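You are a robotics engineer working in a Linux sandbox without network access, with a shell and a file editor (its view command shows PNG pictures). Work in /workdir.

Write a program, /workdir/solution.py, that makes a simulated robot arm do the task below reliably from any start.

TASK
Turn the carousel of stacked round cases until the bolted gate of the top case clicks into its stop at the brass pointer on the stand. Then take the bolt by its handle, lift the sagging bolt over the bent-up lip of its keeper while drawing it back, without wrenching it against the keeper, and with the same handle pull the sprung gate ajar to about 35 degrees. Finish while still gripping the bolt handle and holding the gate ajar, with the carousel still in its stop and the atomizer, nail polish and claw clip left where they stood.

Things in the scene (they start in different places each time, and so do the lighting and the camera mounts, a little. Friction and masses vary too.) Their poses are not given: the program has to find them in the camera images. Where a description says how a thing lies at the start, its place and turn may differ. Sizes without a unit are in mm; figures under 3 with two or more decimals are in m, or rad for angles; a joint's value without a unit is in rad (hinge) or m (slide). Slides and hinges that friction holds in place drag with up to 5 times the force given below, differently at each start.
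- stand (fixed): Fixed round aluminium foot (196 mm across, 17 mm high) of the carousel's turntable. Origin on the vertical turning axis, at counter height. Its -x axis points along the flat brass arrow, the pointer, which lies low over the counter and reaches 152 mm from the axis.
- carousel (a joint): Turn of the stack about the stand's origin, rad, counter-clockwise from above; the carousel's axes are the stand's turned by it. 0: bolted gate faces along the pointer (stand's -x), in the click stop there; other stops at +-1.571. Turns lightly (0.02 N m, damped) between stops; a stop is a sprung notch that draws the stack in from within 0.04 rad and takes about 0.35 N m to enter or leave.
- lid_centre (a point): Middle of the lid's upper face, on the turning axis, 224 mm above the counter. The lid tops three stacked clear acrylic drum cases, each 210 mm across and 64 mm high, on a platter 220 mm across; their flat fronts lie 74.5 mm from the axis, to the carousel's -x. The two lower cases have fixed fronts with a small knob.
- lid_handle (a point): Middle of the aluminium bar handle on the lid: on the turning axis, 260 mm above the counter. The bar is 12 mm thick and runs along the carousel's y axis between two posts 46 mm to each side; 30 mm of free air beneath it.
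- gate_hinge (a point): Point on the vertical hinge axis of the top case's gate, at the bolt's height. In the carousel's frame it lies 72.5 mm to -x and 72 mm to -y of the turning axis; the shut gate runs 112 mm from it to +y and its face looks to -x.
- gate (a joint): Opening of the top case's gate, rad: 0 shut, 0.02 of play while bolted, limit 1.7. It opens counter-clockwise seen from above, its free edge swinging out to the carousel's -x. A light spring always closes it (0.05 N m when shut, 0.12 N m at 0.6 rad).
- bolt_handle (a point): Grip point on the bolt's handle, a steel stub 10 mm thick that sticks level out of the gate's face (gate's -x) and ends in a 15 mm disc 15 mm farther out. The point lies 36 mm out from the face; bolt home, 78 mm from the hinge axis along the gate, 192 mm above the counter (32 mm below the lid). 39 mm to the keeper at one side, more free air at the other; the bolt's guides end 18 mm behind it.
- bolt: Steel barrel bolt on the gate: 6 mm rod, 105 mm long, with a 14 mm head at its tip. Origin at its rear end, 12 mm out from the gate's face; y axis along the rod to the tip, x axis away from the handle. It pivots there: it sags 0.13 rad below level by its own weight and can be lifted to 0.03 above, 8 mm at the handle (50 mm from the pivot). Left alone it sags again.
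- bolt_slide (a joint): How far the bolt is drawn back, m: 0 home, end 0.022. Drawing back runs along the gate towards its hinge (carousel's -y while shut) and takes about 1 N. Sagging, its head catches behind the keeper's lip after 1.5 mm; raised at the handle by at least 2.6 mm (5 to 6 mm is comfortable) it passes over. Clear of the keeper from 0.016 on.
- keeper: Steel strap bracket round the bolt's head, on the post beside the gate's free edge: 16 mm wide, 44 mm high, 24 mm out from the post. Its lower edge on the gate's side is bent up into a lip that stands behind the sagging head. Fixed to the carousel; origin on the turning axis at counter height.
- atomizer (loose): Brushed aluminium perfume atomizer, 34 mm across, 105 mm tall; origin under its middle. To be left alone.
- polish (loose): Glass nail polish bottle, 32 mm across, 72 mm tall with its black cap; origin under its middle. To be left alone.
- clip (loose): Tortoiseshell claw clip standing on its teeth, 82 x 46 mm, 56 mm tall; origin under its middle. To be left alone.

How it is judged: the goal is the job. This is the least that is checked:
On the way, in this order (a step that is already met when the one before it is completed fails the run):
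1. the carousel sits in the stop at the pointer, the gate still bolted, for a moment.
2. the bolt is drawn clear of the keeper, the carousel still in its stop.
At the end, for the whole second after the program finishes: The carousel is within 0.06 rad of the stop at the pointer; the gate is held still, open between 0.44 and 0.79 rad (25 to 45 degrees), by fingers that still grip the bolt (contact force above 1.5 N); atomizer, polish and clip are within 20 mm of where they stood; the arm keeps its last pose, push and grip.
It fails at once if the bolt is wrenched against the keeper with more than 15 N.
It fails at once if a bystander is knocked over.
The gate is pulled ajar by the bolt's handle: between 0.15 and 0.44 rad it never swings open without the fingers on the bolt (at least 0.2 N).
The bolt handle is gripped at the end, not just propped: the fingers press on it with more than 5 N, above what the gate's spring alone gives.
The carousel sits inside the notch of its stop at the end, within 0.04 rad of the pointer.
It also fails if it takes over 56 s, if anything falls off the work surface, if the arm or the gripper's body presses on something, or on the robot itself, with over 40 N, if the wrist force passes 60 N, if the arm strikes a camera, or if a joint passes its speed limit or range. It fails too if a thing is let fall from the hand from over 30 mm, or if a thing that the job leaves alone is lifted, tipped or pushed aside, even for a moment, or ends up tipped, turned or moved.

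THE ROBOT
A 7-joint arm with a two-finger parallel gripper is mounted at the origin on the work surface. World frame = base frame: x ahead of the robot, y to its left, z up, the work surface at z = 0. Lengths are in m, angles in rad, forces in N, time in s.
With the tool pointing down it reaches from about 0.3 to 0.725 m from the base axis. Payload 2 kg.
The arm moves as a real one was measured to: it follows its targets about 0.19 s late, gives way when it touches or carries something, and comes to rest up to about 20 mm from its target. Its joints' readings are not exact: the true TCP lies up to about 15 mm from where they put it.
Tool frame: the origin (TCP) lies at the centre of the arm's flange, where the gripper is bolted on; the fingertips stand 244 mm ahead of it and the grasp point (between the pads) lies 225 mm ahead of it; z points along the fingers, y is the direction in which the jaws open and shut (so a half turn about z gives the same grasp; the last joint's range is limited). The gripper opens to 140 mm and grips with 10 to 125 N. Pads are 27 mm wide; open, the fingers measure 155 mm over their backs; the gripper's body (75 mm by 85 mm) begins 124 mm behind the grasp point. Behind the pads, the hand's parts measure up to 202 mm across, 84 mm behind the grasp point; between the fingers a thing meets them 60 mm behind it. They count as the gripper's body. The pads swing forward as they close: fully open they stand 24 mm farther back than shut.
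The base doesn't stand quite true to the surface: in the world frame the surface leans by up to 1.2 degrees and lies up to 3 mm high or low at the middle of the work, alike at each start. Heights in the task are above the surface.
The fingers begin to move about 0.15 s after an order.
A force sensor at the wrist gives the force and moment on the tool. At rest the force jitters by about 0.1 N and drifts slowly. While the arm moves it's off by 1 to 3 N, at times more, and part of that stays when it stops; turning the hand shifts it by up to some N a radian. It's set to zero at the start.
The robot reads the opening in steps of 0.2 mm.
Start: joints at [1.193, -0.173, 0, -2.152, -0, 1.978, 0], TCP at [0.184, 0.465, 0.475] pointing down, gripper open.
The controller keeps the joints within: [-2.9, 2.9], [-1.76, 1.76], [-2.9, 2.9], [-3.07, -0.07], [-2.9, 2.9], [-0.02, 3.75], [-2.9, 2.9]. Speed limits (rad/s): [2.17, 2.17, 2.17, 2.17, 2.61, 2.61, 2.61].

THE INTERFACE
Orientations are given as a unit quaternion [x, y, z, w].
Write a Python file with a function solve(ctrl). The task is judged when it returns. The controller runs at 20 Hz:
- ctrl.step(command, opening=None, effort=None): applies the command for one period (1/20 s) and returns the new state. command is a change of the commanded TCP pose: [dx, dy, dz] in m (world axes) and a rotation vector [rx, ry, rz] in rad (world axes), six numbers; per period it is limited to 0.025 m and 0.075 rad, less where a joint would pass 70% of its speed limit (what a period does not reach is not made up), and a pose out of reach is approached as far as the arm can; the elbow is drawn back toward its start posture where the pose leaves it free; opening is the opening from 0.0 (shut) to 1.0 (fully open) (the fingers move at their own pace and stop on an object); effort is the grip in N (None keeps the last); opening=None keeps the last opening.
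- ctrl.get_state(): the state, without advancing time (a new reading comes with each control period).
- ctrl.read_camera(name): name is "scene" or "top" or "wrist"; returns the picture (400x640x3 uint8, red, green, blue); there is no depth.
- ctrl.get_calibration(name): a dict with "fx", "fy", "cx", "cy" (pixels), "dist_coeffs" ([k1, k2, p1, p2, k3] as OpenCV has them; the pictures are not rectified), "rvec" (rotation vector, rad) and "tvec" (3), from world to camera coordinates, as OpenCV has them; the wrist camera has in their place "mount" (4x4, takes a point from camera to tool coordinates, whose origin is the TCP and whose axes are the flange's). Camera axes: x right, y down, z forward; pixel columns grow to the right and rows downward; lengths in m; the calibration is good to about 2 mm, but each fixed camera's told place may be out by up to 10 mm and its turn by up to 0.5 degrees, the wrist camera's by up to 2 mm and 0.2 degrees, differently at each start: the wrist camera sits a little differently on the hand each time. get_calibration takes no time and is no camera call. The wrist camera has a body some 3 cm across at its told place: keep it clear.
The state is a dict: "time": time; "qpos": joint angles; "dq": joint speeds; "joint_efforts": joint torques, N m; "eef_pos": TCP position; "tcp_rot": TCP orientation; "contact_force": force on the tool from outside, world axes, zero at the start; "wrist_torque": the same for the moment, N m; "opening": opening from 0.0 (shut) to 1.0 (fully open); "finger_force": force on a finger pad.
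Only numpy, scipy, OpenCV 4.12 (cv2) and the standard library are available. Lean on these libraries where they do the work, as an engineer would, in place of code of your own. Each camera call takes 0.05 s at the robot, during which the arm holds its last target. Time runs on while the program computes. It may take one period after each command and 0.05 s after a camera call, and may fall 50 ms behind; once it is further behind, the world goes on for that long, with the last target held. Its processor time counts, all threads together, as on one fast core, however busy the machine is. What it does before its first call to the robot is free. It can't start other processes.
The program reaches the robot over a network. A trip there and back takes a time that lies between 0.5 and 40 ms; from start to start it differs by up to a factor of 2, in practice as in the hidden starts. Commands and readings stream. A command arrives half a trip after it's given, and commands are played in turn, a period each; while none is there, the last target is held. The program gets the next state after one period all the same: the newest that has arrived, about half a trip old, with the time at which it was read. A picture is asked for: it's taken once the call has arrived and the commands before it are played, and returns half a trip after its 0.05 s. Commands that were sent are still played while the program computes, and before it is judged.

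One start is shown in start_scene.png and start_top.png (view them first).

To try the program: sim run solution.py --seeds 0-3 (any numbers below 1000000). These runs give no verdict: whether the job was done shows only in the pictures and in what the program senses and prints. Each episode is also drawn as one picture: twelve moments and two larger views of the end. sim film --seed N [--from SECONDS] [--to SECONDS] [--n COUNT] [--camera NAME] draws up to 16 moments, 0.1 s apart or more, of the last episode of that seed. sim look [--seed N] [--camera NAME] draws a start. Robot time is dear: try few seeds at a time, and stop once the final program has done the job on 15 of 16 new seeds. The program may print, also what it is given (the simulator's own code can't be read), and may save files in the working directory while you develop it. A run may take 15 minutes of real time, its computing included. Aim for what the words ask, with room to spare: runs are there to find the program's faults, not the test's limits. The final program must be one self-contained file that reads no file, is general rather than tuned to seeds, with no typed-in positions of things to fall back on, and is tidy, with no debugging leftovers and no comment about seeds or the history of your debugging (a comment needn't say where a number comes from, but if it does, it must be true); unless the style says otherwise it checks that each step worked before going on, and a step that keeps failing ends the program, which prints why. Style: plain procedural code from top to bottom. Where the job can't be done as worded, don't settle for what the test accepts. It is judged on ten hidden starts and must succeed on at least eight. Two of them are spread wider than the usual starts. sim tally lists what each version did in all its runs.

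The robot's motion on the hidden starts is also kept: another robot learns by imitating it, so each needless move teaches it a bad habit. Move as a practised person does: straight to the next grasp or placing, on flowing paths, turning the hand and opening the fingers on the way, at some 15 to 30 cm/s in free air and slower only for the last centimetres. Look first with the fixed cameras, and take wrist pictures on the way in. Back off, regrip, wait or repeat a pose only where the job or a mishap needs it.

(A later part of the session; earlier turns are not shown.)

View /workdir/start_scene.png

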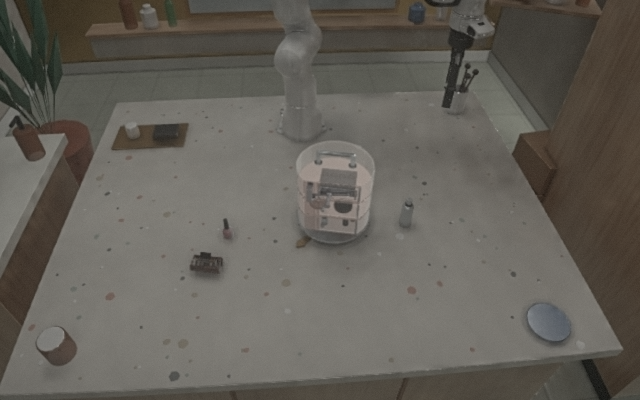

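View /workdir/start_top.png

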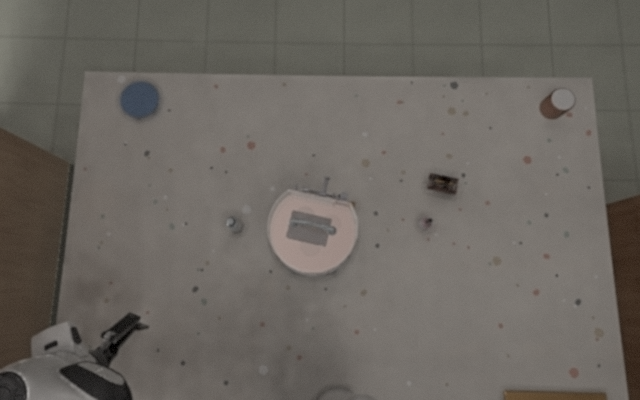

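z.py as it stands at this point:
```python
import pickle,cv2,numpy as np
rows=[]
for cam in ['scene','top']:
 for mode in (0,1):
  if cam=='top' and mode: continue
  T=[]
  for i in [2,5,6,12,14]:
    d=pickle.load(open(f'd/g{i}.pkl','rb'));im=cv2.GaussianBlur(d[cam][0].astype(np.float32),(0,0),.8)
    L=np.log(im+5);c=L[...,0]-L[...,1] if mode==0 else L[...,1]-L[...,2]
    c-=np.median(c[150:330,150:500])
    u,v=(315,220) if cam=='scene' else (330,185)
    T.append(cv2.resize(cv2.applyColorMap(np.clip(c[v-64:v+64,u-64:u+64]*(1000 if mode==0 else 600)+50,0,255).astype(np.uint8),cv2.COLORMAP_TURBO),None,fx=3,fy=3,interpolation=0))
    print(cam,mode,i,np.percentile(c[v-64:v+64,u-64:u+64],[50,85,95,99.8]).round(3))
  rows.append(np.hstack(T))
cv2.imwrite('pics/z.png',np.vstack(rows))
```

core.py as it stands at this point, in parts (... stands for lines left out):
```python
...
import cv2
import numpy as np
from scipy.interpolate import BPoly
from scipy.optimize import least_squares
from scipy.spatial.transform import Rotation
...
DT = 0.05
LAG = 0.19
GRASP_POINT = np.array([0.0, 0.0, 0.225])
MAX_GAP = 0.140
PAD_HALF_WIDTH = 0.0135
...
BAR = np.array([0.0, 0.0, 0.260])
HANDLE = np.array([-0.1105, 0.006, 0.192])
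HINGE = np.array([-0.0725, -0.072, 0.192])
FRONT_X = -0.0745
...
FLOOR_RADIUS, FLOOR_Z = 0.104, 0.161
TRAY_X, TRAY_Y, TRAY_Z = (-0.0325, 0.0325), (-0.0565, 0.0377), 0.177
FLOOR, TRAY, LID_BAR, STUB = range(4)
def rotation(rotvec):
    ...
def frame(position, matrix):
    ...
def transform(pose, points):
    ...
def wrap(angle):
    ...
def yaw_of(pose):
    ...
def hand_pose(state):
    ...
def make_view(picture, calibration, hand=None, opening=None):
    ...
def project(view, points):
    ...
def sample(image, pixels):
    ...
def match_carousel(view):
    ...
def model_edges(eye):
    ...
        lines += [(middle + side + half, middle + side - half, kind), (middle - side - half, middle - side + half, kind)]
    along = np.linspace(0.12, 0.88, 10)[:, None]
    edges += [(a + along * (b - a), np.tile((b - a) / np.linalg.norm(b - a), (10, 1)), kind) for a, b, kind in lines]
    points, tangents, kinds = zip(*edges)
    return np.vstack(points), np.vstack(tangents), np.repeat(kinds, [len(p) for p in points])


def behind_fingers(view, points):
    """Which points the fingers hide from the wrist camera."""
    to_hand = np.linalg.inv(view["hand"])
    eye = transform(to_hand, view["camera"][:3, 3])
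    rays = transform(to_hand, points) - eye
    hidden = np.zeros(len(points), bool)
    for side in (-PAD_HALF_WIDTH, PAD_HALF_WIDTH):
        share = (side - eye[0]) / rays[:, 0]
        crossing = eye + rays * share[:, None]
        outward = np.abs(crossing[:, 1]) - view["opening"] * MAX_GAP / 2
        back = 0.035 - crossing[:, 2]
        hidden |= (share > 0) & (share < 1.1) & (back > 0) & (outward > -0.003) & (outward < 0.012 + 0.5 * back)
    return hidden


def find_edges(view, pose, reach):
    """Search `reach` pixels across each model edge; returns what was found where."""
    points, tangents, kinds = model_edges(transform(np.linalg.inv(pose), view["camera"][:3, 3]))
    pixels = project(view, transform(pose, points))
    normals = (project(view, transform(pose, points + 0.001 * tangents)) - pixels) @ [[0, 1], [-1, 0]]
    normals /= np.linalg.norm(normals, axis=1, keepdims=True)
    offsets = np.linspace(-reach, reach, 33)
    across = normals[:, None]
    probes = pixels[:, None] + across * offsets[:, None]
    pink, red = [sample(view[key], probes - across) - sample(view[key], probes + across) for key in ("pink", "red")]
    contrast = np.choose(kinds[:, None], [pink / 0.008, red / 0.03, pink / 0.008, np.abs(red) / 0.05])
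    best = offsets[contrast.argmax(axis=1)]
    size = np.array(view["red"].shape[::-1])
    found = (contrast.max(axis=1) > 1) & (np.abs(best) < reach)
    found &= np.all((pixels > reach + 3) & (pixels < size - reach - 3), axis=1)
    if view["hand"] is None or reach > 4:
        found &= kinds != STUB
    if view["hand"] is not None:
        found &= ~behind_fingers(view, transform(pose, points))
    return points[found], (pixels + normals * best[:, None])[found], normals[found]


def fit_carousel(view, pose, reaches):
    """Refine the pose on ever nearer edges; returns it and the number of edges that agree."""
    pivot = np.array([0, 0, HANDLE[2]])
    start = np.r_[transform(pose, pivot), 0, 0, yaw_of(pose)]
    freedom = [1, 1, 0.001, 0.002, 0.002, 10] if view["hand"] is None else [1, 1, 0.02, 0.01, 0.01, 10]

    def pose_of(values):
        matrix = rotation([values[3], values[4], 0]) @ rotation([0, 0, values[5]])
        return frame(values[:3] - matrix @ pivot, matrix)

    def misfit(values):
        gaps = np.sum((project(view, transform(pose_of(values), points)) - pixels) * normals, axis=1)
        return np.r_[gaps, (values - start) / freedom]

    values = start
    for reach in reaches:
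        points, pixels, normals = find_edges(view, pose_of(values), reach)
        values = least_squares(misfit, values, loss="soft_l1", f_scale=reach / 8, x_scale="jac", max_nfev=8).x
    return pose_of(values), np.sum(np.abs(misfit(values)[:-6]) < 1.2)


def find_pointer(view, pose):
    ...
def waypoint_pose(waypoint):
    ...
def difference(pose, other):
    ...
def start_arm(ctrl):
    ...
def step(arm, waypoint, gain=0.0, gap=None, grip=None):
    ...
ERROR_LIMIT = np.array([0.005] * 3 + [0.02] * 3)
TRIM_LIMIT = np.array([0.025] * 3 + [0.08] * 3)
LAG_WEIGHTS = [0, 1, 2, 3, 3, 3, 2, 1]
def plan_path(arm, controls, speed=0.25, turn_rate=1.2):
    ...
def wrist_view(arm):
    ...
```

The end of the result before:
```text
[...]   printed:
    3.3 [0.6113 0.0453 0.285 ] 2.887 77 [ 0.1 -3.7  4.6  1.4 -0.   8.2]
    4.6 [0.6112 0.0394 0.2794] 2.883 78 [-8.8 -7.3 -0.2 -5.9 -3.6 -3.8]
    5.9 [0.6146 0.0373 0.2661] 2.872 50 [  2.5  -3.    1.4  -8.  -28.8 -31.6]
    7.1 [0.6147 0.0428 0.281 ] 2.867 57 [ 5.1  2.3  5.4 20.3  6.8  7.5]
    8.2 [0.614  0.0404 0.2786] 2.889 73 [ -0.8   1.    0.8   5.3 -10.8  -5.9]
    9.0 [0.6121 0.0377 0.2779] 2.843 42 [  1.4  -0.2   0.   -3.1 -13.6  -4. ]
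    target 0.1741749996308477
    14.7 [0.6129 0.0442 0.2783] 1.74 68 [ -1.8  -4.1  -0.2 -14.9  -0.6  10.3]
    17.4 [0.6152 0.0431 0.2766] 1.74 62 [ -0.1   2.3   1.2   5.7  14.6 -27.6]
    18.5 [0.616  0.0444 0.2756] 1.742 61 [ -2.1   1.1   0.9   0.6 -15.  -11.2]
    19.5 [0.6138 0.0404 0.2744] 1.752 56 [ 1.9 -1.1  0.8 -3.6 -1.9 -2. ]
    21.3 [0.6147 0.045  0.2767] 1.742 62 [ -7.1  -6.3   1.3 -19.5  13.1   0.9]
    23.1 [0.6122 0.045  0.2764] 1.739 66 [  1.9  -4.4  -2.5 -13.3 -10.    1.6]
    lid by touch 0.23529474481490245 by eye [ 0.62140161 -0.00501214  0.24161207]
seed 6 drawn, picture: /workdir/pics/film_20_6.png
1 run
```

```bash
cd /workdir; cat > dev.py <<'E'
import numpy as np,cv2,pickle
np.set_printoptions(suppress=True,linewidth=220,precision=4)
def plot(panels,fn='pics/p.png',W=1500,H=230):
    out=[]
    for name,x,Y in panels:
        Y=np.array(Y,float).reshape(len(x),-1);x=np.array(x);im=np.full((H,W,3),255,np.uint8);lo,hi=Y.min(),Y.max()+1e-9
        fx=lambda v:60+(v-x.min())/np.ptp(x)*(W-70);fy=lambda v:H-20-(v-lo)/(hi-lo)*(H-35)
        def ticks(a,b,n):
            s=(b-a)/n;e=10**np.floor(np.log10(s));s=min(k*e for k in(1,2,5,10) if k*e>=s);return np.arange(np.ceil(a/s),np.floor(b/s)+1)*s
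        for t in ticks(lo,hi,7):cv2.line(im,(60,int(fy(t))),(W,int(fy(t))),(220,)*3);cv2.putText(im,'%.4g'%t,(2,int(fy(t))+4),0,.4,(0,0,0))
        for t in ticks(x.min(),x.max(),25):cv2.line(im,(int(fx(t)),0),(int(fx(t)),H-15),(220,)*3);cv2.putText(im,'%.3g'%t,(int(fx(t))-8,H-3),0,.4,(0,0,0))
        for y,c in zip(Y.T,[(0,0,220),(0,160,0),(220,0,0),(150,150,255),(130,230,130),(255,190,120)]):cv2.polylines(im,[np.c_[fx(x),fy(y)].astype(np.int32)],False,c,1,16)
        cv2.putText(im,name,(65,14),0,.5,(0,0,0));out.append(im)
    cv2.imwrite(fn,np.vstack(out))
def draw(c,v,im,p,k=2):
    im=cv2.resize(im,None,fx=k,fy=k,interpolation=2)[...,::-1].copy()
    P=c.model_edges(c.transform(np.linalg.inv(p),v['camera'][:3,3]))[0]
    X=[[-.1255,.006+.0075*np.cos(a),.192+.0075*np.sin(a)] for a in np.arange(0,6.28,.5)]+[[-.0745,y,.224] for y in np.linspace(-.074,.074,12)]+[[.105*np.cos(a),.105*np.sin(a),.224] for a in np.linspace(-2.3,2.3,30)]+[[0,y,.26] for y in(-.046,.046)]
    for Q,col in((P,(0,255,0)),(X,(0,0,255))):
        for a in c.project(v,c.transform(p,Q)):cv2.circle(im,tuple(np.round((a+.5)*k-.5).astype(int).tolist()),1,col,-1)
    return im
E
cat > bun.py <<'E'
from dev import *
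import core as c
from core import *
def setg(g): c.FLOOR_RADIUS,c.FLOOR_Z=g[:2];c.TRAY_X=g[2:4];c.TRAY_Y=g[4:6];c.TRAY_Z=g[6]
piv=np.array([0,0,.192])
def po(x):
    m=rotation([x[3],x[4],0])@rotation([0,0,x[5]]);return frame(x[:3]-m@piv,m)
def un(p):return np.r_[transform(p,piv),-p[1,2],p[0,2],yaw_of(p)]
g=np.array([.105,.159,-.033,.033,-.057,.038,.175]);setg(g)
V=[];X=[];I=[];S=[]
for s,cen,y0,y1 in[(3,[.469,.113,.012],3.01,2.45),(6,[.613,.041,.012],2.885,1.74)]:
    d=pickle.load(open(f'd/c{s}.pkl','rb'))
    for j,(n,im,b,a) in enumerate(d['pics'][2:]):
        v=make_view(im,d['cal'][n],hand_pose(a),a['opening']);p,n=fit_carousel(v,frame(cen,rotation([0,0,y0 if j<6 else y1])),[12,6,6,3,3]);V.append(v);X.append(un(p));I.append(im)
for it in range(3):
    M=[]
    for v,x in zip(V,X):
        e=transform(np.linalg.inv(po(x)),v['camera'][:3,3]);P,_,K=c.model_edges(e);q,px,n=find_edges(v,po(x),3)
        i=[np.argmin(abs(P-a).sum(1)) for a in q];M.append((e,i,px,n,K[i]))
    def rs(v,x,m):return ((project(v,transform(po(x),c.model_edges(m[0])[0][m[1]]))-m[2])*m[3]).sum(1)
    def f(z):
        setg(z[:7]);Q=z[7:].reshape(-1,6);A=Q.reshape(2,12,6)
        return np.concatenate([rs(v,x,m) for v,x,m in zip(V,Q,M)]+[((A-A.mean(1,keepdims=True))/[.003,.003,.001,.003,.003,100]).ravel()])
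    z=least_squares(f,np.r_[g,np.ravel(X)],loss='soft_l1',f_scale=.4,x_scale='jac',max_nfev=12).x;g=z[:7];setg(g);X=z[7:].reshape(-1,6);print(g)
for v,x,m in zip(V,X,M):
    r=rs(v,x,m);print(x,[(int((m[4]==k).sum()),np.median(r[m[4]==k]).round(2).item(),np.median(abs(r[m[4]==k])).round(2).item()) for k in range(4) if (m[4]==k).any()])
print([transform(po(X[i]),[-.05,0,.224])[2] for i in(11,23)],'touch .2334 .2353')
cv2.imwrite('pics/z.png',np.vstack([np.hstack([draw(c,V[i],I[i],po(X[i]))[:640,260:900] for i in r]) for r in[(3,5,7),(8,9,14),(19,20,21)]]))
P=[]
for s in(3,6):
    L=[l for l in pickle.load(open(f'd/c{s}.pkl','rb'))['log'] if 7<l['time']<15];t=[l['time'] for l in L]
    P+=[('F',t,[l['contact_force'] for l in L]),('Tz, opening',t,[(l['wrist_torque'][2],l['opening']) for l in L]),('Tz vs yaw',[yaw_of(hand_pose(l)) for l in L],[l['wrist_torque'][2] for l in L])]
plot(P)
E
OPENBLAS_NUM_THREADS=1 python3 bun.py
```

View /workdir/pics/z.png

View /workdir/pics/p.png

```text
[ 0.1048  0.1604 -0.0345  0.0343 -0.0591  0.0392  0.1735]
[ 0.1086  0.1636 -0.036   0.0359 -0.062   0.0415  0.174 ]
[ 0.1086  0.1628 -0.0362  0.0359 -0.0623  0.0416  0.1725]
[ 0.4721  0.117   0.1923 -0.0214 -0.0185  3.0004] [(34, -0.14, 0.36), (38, -0.15, 0.21), (20, -0.31, 0.48), (11, -0.04, 0.05)]
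[ 0.474   0.1144  0.1888 -0.0224 -0.0214  2.9985] [(36, 0.22, 0.73), (32, -0.02, 0.18), (18, 0.02, 0.27), (19, 0.27, 0.28)]
[ 0.4765  0.1162  0.1931 -0.0222 -0.0114  3.0095] [(21, -0.29, 0.55), (22, -0.2, 0.2), (11, -0.08, 0.22), (20, -0.08, 0.1)]
[ 0.4746  0.1195  0.1927 -0.0213 -0.0203  3.0085] [(29, -0.22, 0.74), (34, -0.04, 0.19), (18, -0.23, 0.54), (14, -0.16, 0.16)]
[ 0.4727  0.1197  0.1931 -0.0226 -0.0163  3.0117] [(28, 0.09, 0.29), (29, 0.12, 0.2), (18, -0.62, 1.14), (15, 0.01, 0.03)]
[ 0.4723  0.1192  0.1927 -0.0223 -0.0173  3.0114] [(24, -0.0, 0.36), (18, 0.1, 0.15), (4, -0.28, 0.43), (10, -1.68, 1.68)]
[ 0.4724  0.1183  0.1935 -0.0226 -0.0165  2.4441] [(28, -0.04, 0.25), (27, 0.06, 0.09), (16, -1.37, 1.61), (20, -0.15, 0.15)]
[ 0.4689  0.1177  0.1911 -0.0228 -0.0157  2.4395] [(24, 0.08, 0.34), (33, -0.21, 0.21), (15, 0.27, 1.15), (20, 0.07, 0.09)]
[ 0.4687  0.1196  0.1918 -0.0498 -0.0402  2.4423] [(21, 0.17, 0.38), (34, 0.11, 0.58), (14, 1.08, 1.08), (20, -0.18, 0.18)]
[0.4707 0.1183 0.1925 0.0096 0.0369 2.4389] [(17, -0.12, 0.9), (25, -0.16, 0.54), (6, 1.63, 1.63), (20, 0.06, 0.12)]
[ 0.469   0.1173  0.1925 -0.0238 -0.0247  2.4418] [(40, -0.2, 0.44), (35, -0.14, 0.24), (17, -0.39, 0.48)]
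[ 0.4694  0.1177  0.1927 -0.0239 -0.0238  2.4421] [(40, -0.03, 0.35), (35, -0.05, 0.15), (16, -0.61, 0.64)]
[ 0.6148  0.0423  0.1925 -0.0292 -0.0223  2.8746] [(31, -0.0, 0.29), (38, -0.01, 0.19), (19, -0.93, 0.93), (20, 0.17, 0.17)]
[ 0.6146  0.0414  0.1896 -0.0308 -0.0183  2.8756] [(35, 0.21, 0.24), (32, -0.03, 0.21), (19, -0.79, 0.98), (20, 0.04, 0.12)]
[ 0.6196  0.0416  0.1872 -0.0289  0.0144  2.8865] [(21, 0.22, 0.92), (23, -0.68, 0.76), (16, -0.39, 0.53), (17, -0.0, 0.09)]
[ 0.618   0.0452  0.1952 -0.0293 -0.0218  2.8777] [(30, 0.07, 0.29), (27, 0.23, 0.25), (19, -0.81, 1.24), (20, -0.14, 0.14)]
[ 0.6162  0.045   0.195  -0.0298 -0.0289  2.8766] [(29, -0.09, 0.31), (28, 0.13, 0.19), (13, -0.79, 0.79), (20, -0.18, 0.18)]
[ 0.6161  0.0443  0.194  -0.0282 -0.0144  2.8282] [(24, -0.06, 0.25), (16, 0.18, 0.47), (4, -0.98, 0.98), (9, -0.3, 0.32)]
[ 0.6165  0.0427  0.1942 -0.0257 -0.0152  1.7473] [(30, -0.04, 0.17), (24, 0.22, 0.24), (14, -1.07, 1.37), (20, 0.14, 0.14)]
[ 0.6143  0.0437  0.1909 -0.0275 -0.0154  1.7346] [(24, 0.08, 0.12), (33, -0.11, 0.27), (19, 0.58, 0.6), (17, -1.73, 1.73)]
[ 0.6151  0.0452  0.1922 -0.0337 -0.015   1.7421] [(20, 0.14, 0.15), (35, 0.06, 0.21), (12, -0.02, 0.73), (19, 0.05, 0.07)]
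[ 0.6141  0.0462  0.1942 -0.0294 -0.0154  1.7472] [(17, 0.05, 0.17), (23, 0.08, 0.17), (20, -0.25, 0.25)]
[ 0.6138  0.0423  0.1931 -0.0337 -0.0159  1.7435] [(40, -0.01, 0.12), (36, 0.11, 0.21), (15, -1.48, 1.48)]
[ 0.6139  0.043   0.1936 -0.0254 -0.0152  1.7411] [(40, 0.0, 0.15), (36, 0.28, 0.28), (13, -1.64, 1.8)]
[np.float64(0.22640895322033228), np.float64(0.226985451606251)] touch .2334 .2353
```

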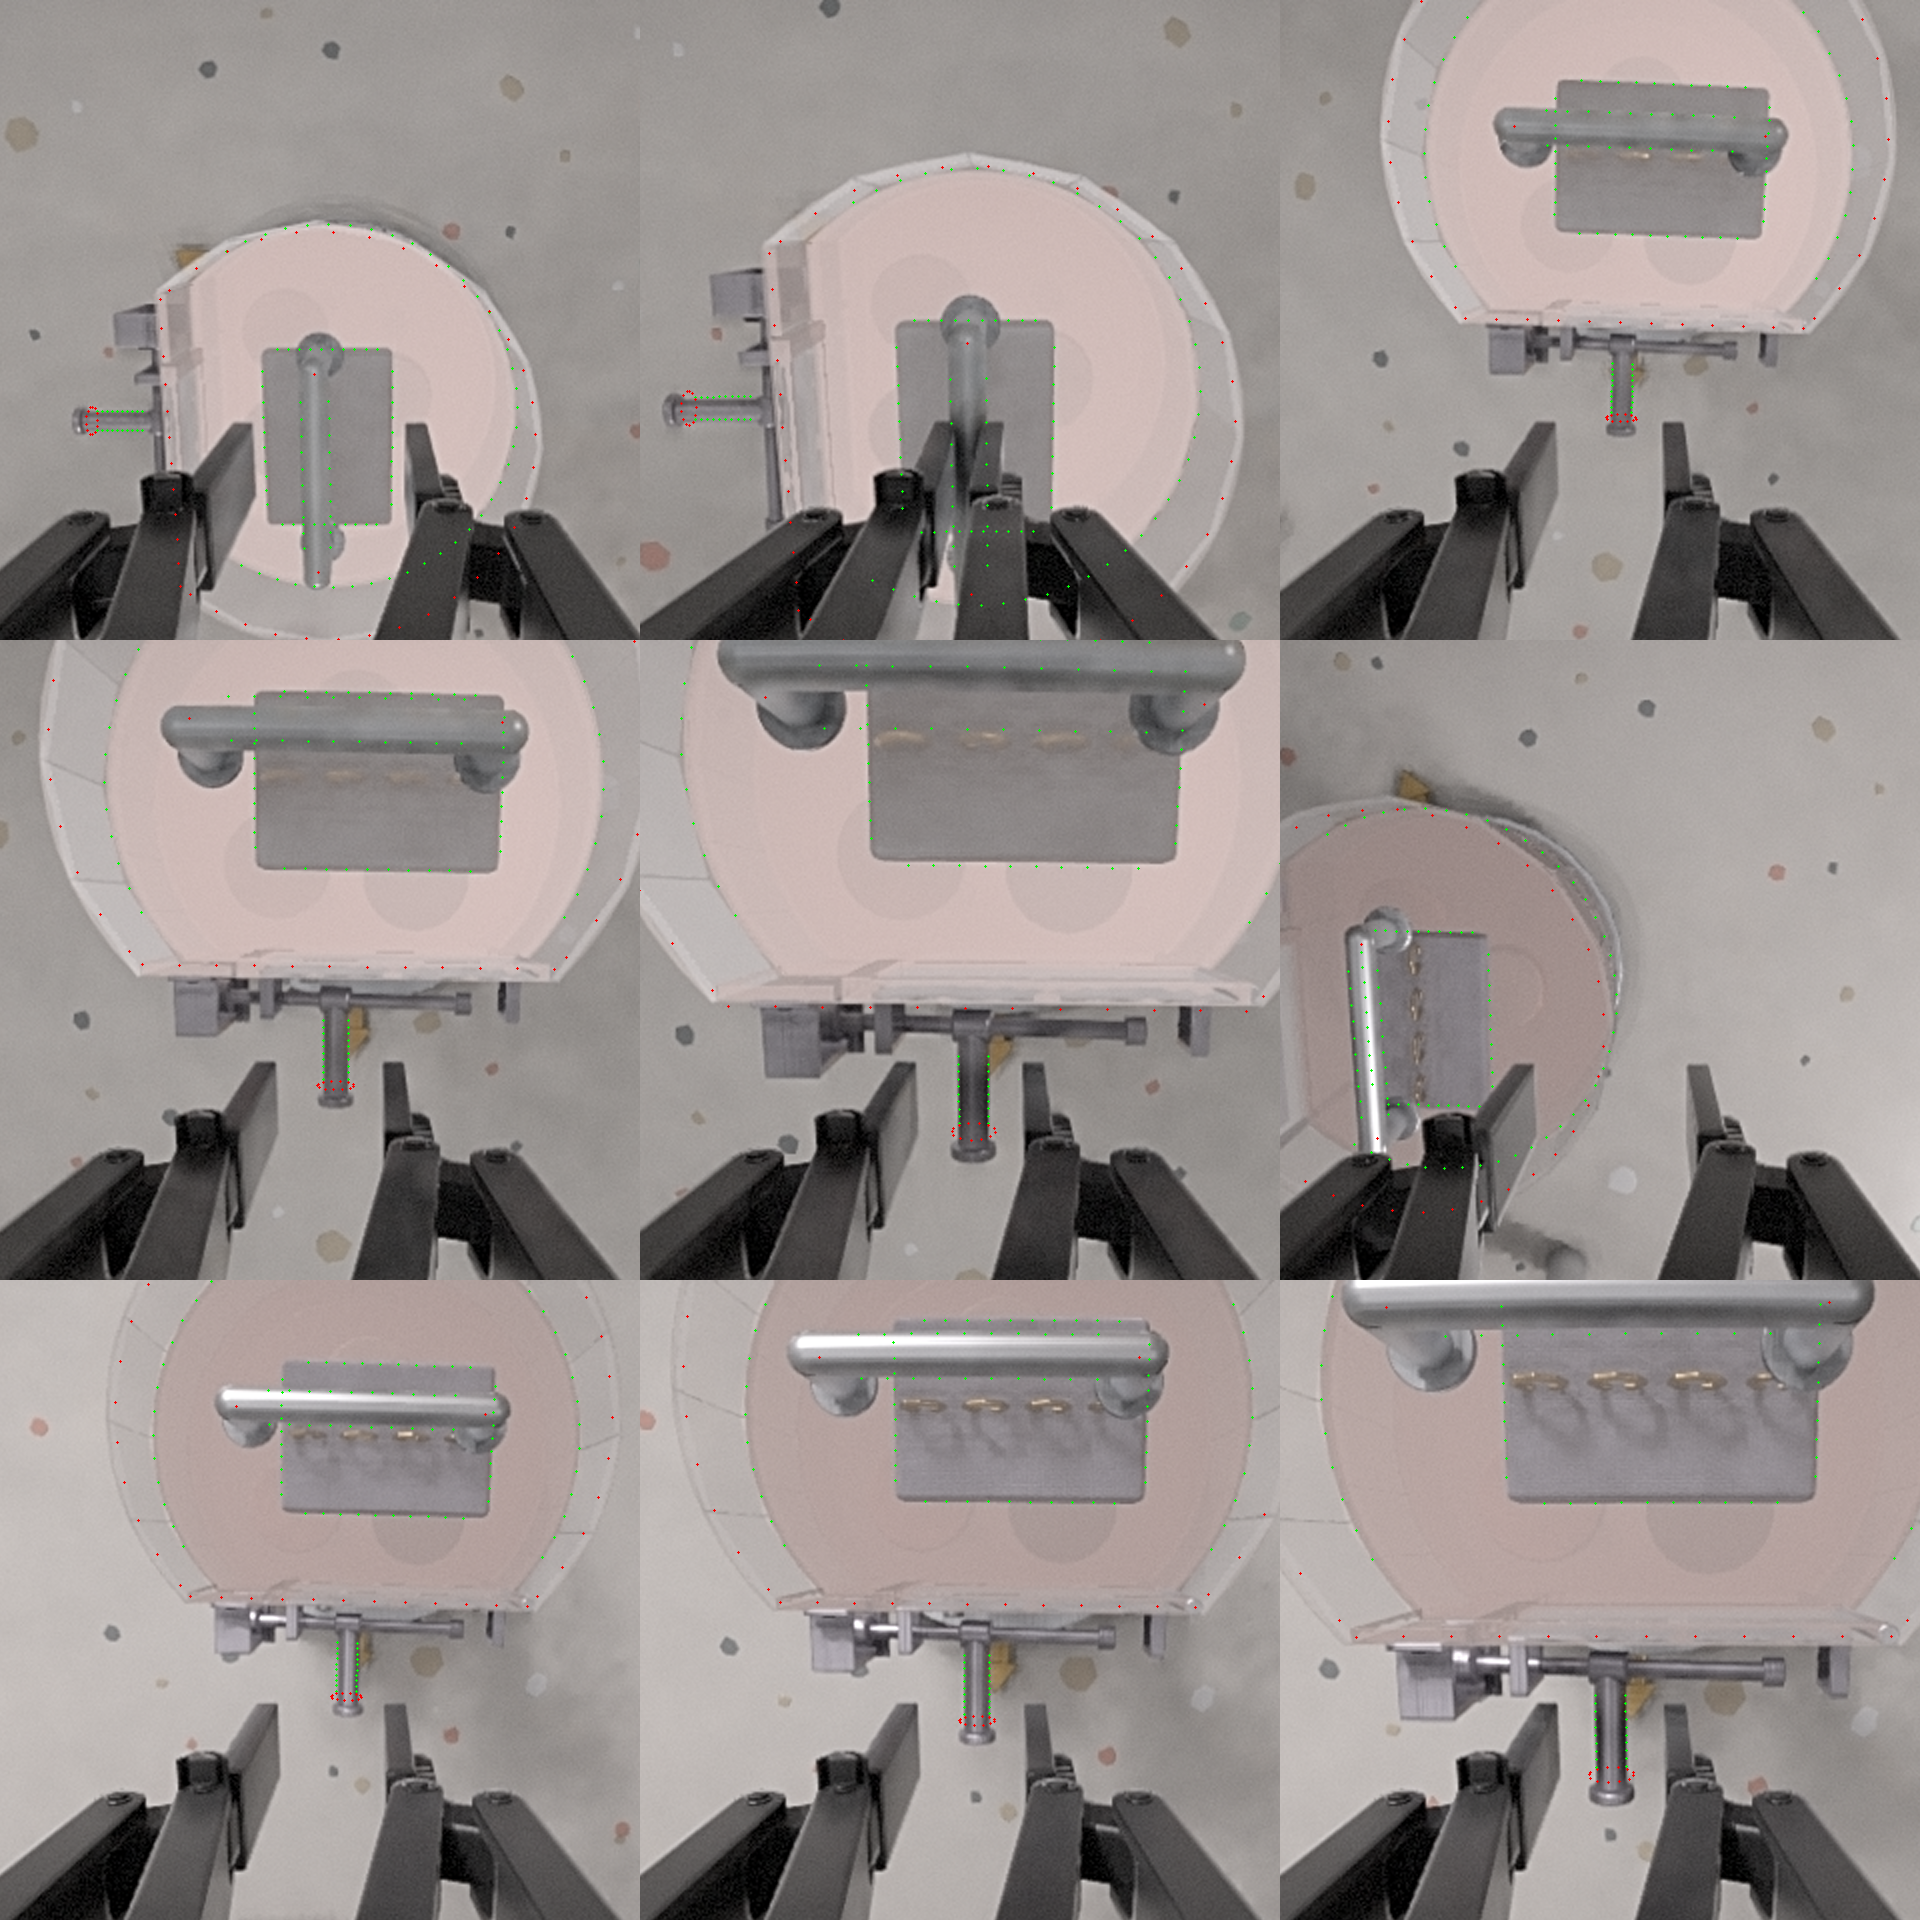

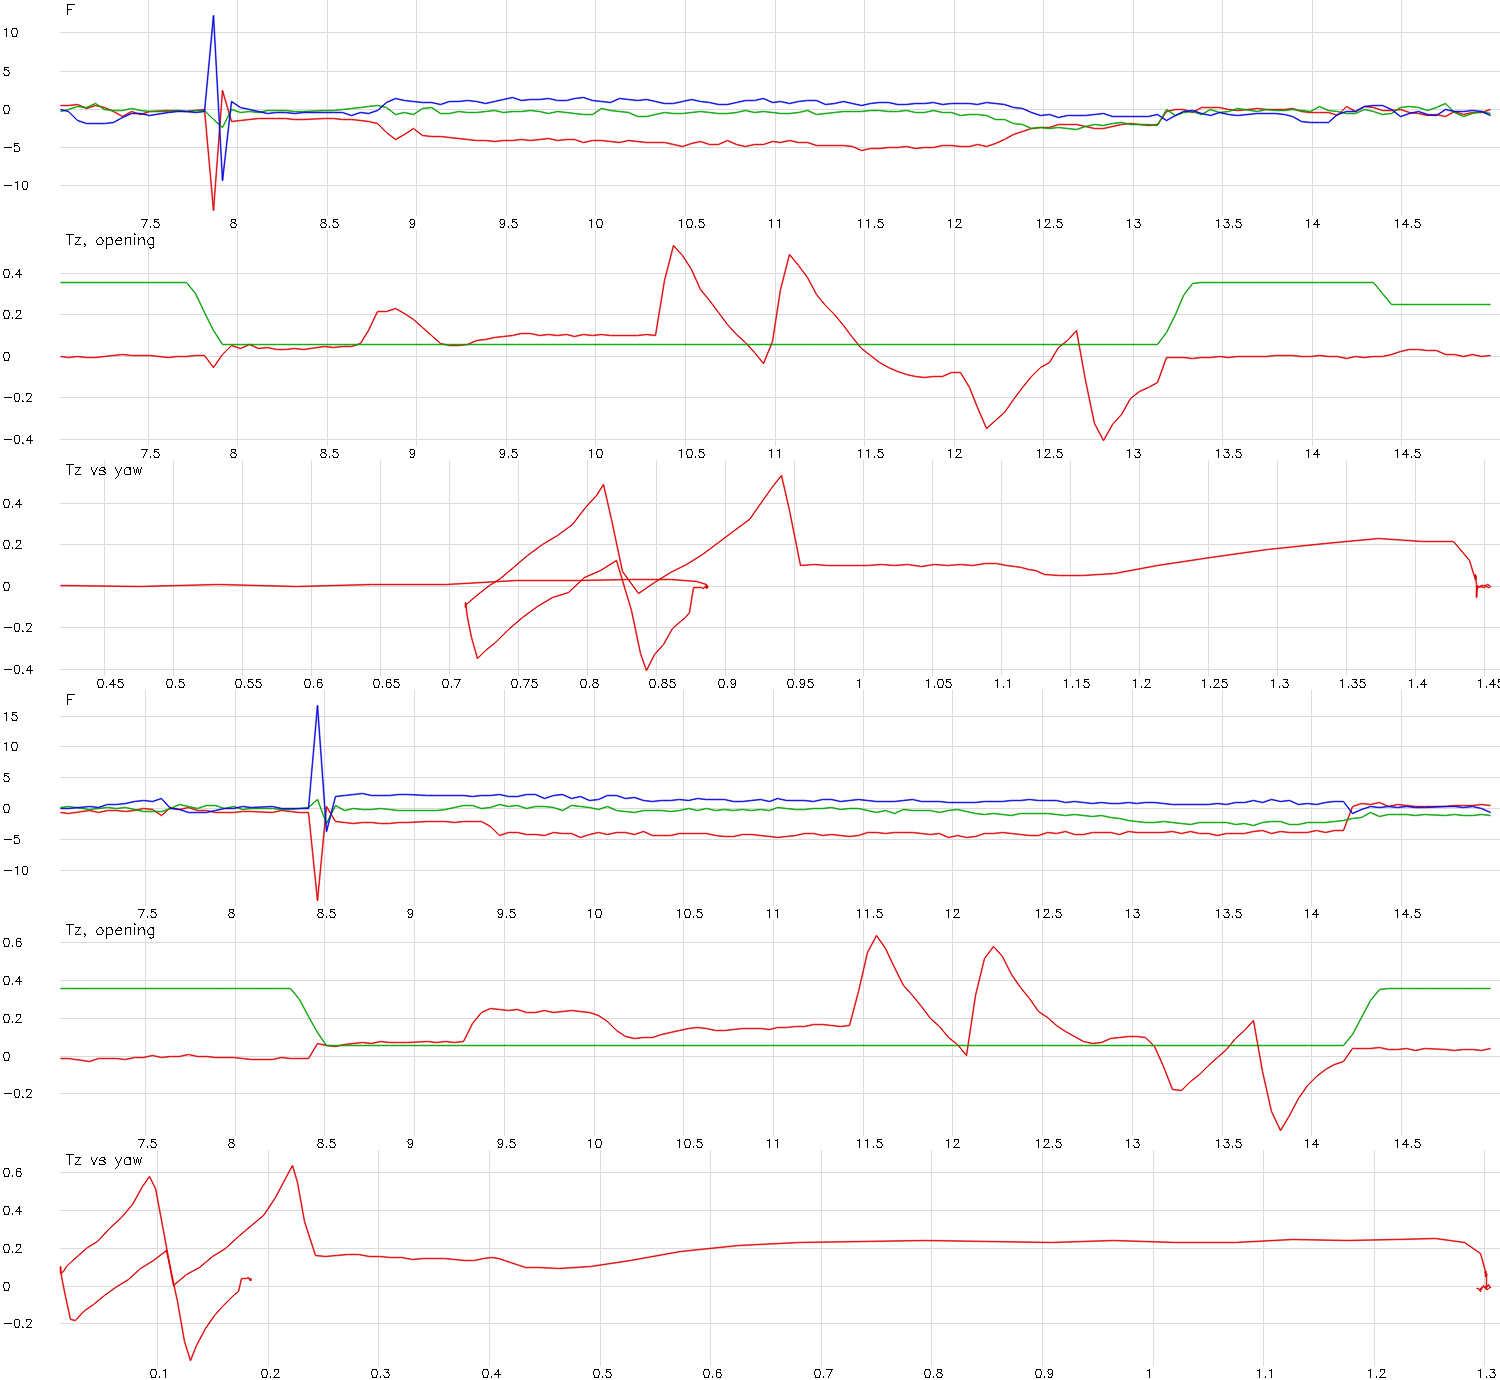

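```bash
cd /workdir; python3 - <<'E'
s=open('core.py').read()
s=s.replace('''def behind_fingers''','''def behind_lid_handle(eye, points):
    """Which points (carousel frame) the lid's bar and its two posts hide."""
    hidden = np.zeros(len(points), bool)
    for height, inner in [(BAR[2], 0.0), (0.243, 0.037), (0.226, 0.034)]:
        x, y, _ = np.abs(eye + (points - eye) * (height - eye[2]) / (points[:, 2:] - eye[2])).T
        hidden |= (x < 0.011) & (y >= inner) & (y < 0.058) & (points[:, 2] < 0.22)
    return hidden


def behind_fingers''')
s=s.replace('''    points, tangents, kinds = model_edges(transform(np.linalg.inv(pose), view["camera"][:3, 3]))
''','''    eye = transform(np.linalg.inv(pose), view["camera"][:3, 3])
    points, tangents, kinds = model_edges(eye)
''').replace("& (np.abs(best) < reach)\n","& (np.abs(best) < reach) & ~behind_lid_handle(eye, points)\n")
s=s.replace("start = np.r_[transform(pose, pivot), 0, 0, yaw_of(pose)]","start = np.r_[transform(pose, pivot), -pose[1, 2], pose[0, 2], yaw_of(pose)]").replace("0.02, 0.01, 0.01, 10","0.02, 0.005, 0.005, 10")
open('core.py','w').write(s)
s=open('bun.py').read()
s=s.replace("[.105,.159,-.033,.033,-.057,.038,.175]","[.105,.163,-.035,.035,-.06,.04,.173]")
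s=s.replace("frame(cen,rotation([0,0,y0 if j<6 else y1]))","po(np.r_[cen[:2],.203,-.024,-.017,y0 if j<6 else y1])")
s=s.replace(".003,.003,100]).ravel()]",".002,.002,100]).ravel(),np.repeat((z[0]-.105)/.0002,60)]").replace("max_nfev=12","max_nfev=25")
s=s.replace("P=[]\nfor s","""for i,uv in{3:(79,421),5:(32,410),7:(341,429),8:(335,459),9:(333,511),19:(348,427),20:(338,456),21:(331,514)}.items():
    px=(np.array(uv)+[260.5,.5])/2-.5;print(i,least_squares(lambda q:project(V[i],transform(po(X[i]),[*q,.192]))-px,[0,0]).x)
P=[]\nfor s""")
open('bun.py','w').write(s)
E
OPENBLAS_NUM_THREADS=1 python3 bun.py
```

View /workdir/pics/z.png

```text
[ 0.105   0.1648 -0.0351  0.0349 -0.0603  0.0402  0.1738]
[ 0.105   0.1648 -0.0351  0.0348 -0.0603  0.0402  0.1738]
[ 0.105   0.1652 -0.0352  0.0348 -0.0603  0.0403  0.174 ]
[ 0.4714  0.1183  0.2045 -0.0287 -0.0207  2.9995] [(34, -0.22, 0.23), (30, -0.24, 0.25), (20, -0.3, 0.46), (14, -0.13, 0.13)]
[ 0.4714  0.113   0.2012 -0.0291 -0.0214  3.0003] [(36, -0.11, 0.76), (28, -0.01, 0.09), (17, -0.12, 0.31), (20, 0.03, 0.16)]
[ 0.4723  0.1144  0.2035 -0.029  -0.0206  3.009 ] [(21, -0.21, 0.62), (12, 0.06, 0.18), (10, -0.2, 0.27), (20, -0.2, 0.2)]
[ 0.4733  0.117   0.2022 -0.0288 -0.021   3.0109] [(27, -0.53, 0.71), (26, -0.03, 0.18), (17, -0.52, 0.72), (12, 0.0, 0.04)]
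[ 0.4719  0.1173  0.2014 -0.0291 -0.0206  3.0145] [(27, 0.0, 0.27), (23, 0.06, 0.12), (17, -0.78, 1.22), (18, -0.15, 0.22)]
[ 0.4713  0.1169  0.2012 -0.0291 -0.0212  3.023 ] [(24, -0.03, 0.21), (14, -0.01, 0.1), (4, -0.74, 0.74), (18, -0.18, 0.19)]
[ 0.4703  0.1169  0.2017 -0.0296 -0.0213  2.4458] [(27, -0.01, 0.23), (21, 0.09, 0.18), (12, -0.02, 1.15), (20, -0.37, 0.37)]
[ 0.4697  0.1172  0.2006 -0.0284 -0.0188  2.4404] [(24, -0.02, 0.36), (28, -0.19, 0.2), (12, -0.37, 0.85), (20, -0.17, 0.17)]
[ 0.4704  0.1182  0.199  -0.03   -0.022   2.4441] [(21, 0.08, 0.48), (21, -0.17, 0.28), (10, -1.06, 1.13), (20, -0.33, 0.33)]
[ 0.4694  0.1193  0.1985 -0.0299 -0.0215  2.4473] [(17, 0.06, 0.42), (22, -0.04, 0.17), (6, -0.46, 0.86), (20, -0.53, 0.53)]
[ 0.4691  0.1184  0.2005 -0.0291 -0.0213  2.4437] [(40, -0.05, 0.4), (30, -0.18, 0.18), (15, -0.99, 0.99)]
[ 0.4695  0.1188  0.2003 -0.0289 -0.021   2.4439] [(40, -0.02, 0.35), (28, -0.01, 0.01), (16, -0.71, 0.71)]
[ 0.6141  0.0436  0.2035 -0.0259 -0.0218  2.8747] [(31, -0.22, 0.23), (30, 0.18, 0.34), (19, -0.73, 0.95), (20, 0.01, 0.01)]
[ 0.6134  0.0396  0.202  -0.0262 -0.0194  2.8799] [(36, -0.1, 0.34), (30, 0.01, 0.2), (19, -0.69, 0.88), (20, 0.0, 0.18)]
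[ 0.615   0.0396  0.2021 -0.0257 -0.0188  2.8834] [(24, 0.0, 0.75), (12, 0.17, 0.21), (16, -0.6, 0.6), (20, -0.18, 0.18)]
[ 0.6166  0.0426  0.2045 -0.026  -0.02    2.8844] [(29, 0.03, 0.2), (23, 0.35, 0.35), (17, -0.37, 1.11), (20, -0.19, 0.19)]
[ 0.6155  0.0426  0.203  -0.0258 -0.0193  2.8845] [(28, -0.01, 0.22), (21, 0.12, 0.2), (16, -1.87, 1.87), (20, -0.35, 0.35)]
[ 0.6145  0.0423  0.2024 -0.0261 -0.0198  2.8864] [(24, -0.08, 0.21), (15, 0.01, 0.21), (4, -1.3, 1.3), (20, -0.34, 0.34)]
[ 0.614   0.0428  0.2023 -0.0249 -0.0187  1.7518] [(28, 0.02, 0.21), (21, 0.17, 0.25), (11, -0.94, 1.16), (20, -0.02, 0.03)]
[ 0.6144  0.0425  0.2002 -0.0255 -0.019   1.7405] [(24, -0.01, 0.17), (29, -0.16, 0.2), (18, 0.39, 0.61), (18, -1.31, 1.32)]
[ 0.6156  0.0438  0.2001 -0.0273 -0.0186  1.7442] [(20, 0.03, 0.27), (21, -0.05, 0.1), (12, -0.53, 0.7), (20, -0.09, 0.09)]
[ 0.6145  0.0449  0.2002 -0.0258 -0.0191  1.7495] [(14, 0.09, 0.24), (22, 0.08, 0.16), (20, -0.46, 0.46)]
[ 0.6141  0.0427  0.2012 -0.0251 -0.0191  1.7439] [(40, 0.04, 0.15), (29, 0.01, 0.17), (11, -0.6, 0.97)]
[ 0.6141  0.0438  0.2011 -0.025  -0.019   1.742 ] [(40, 0.04, 0.18), (29, 0.18, 0.18), (13, -1.61, 1.61)]
[np.float64(0.23401672558149805), np.float64(0.23452680068356094)] touch .2334 .2353
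3 [-0.1289  0.0061]
5 [-0.129   0.0065]
7 [-0.1273  0.0059]
8 [-0.1278  0.0062]
9 [-0.1283  0.0061]
19 [-0.1272  0.0053]
20 [-0.1285  0.0055]
21 [-0.1288  0.0062]
```

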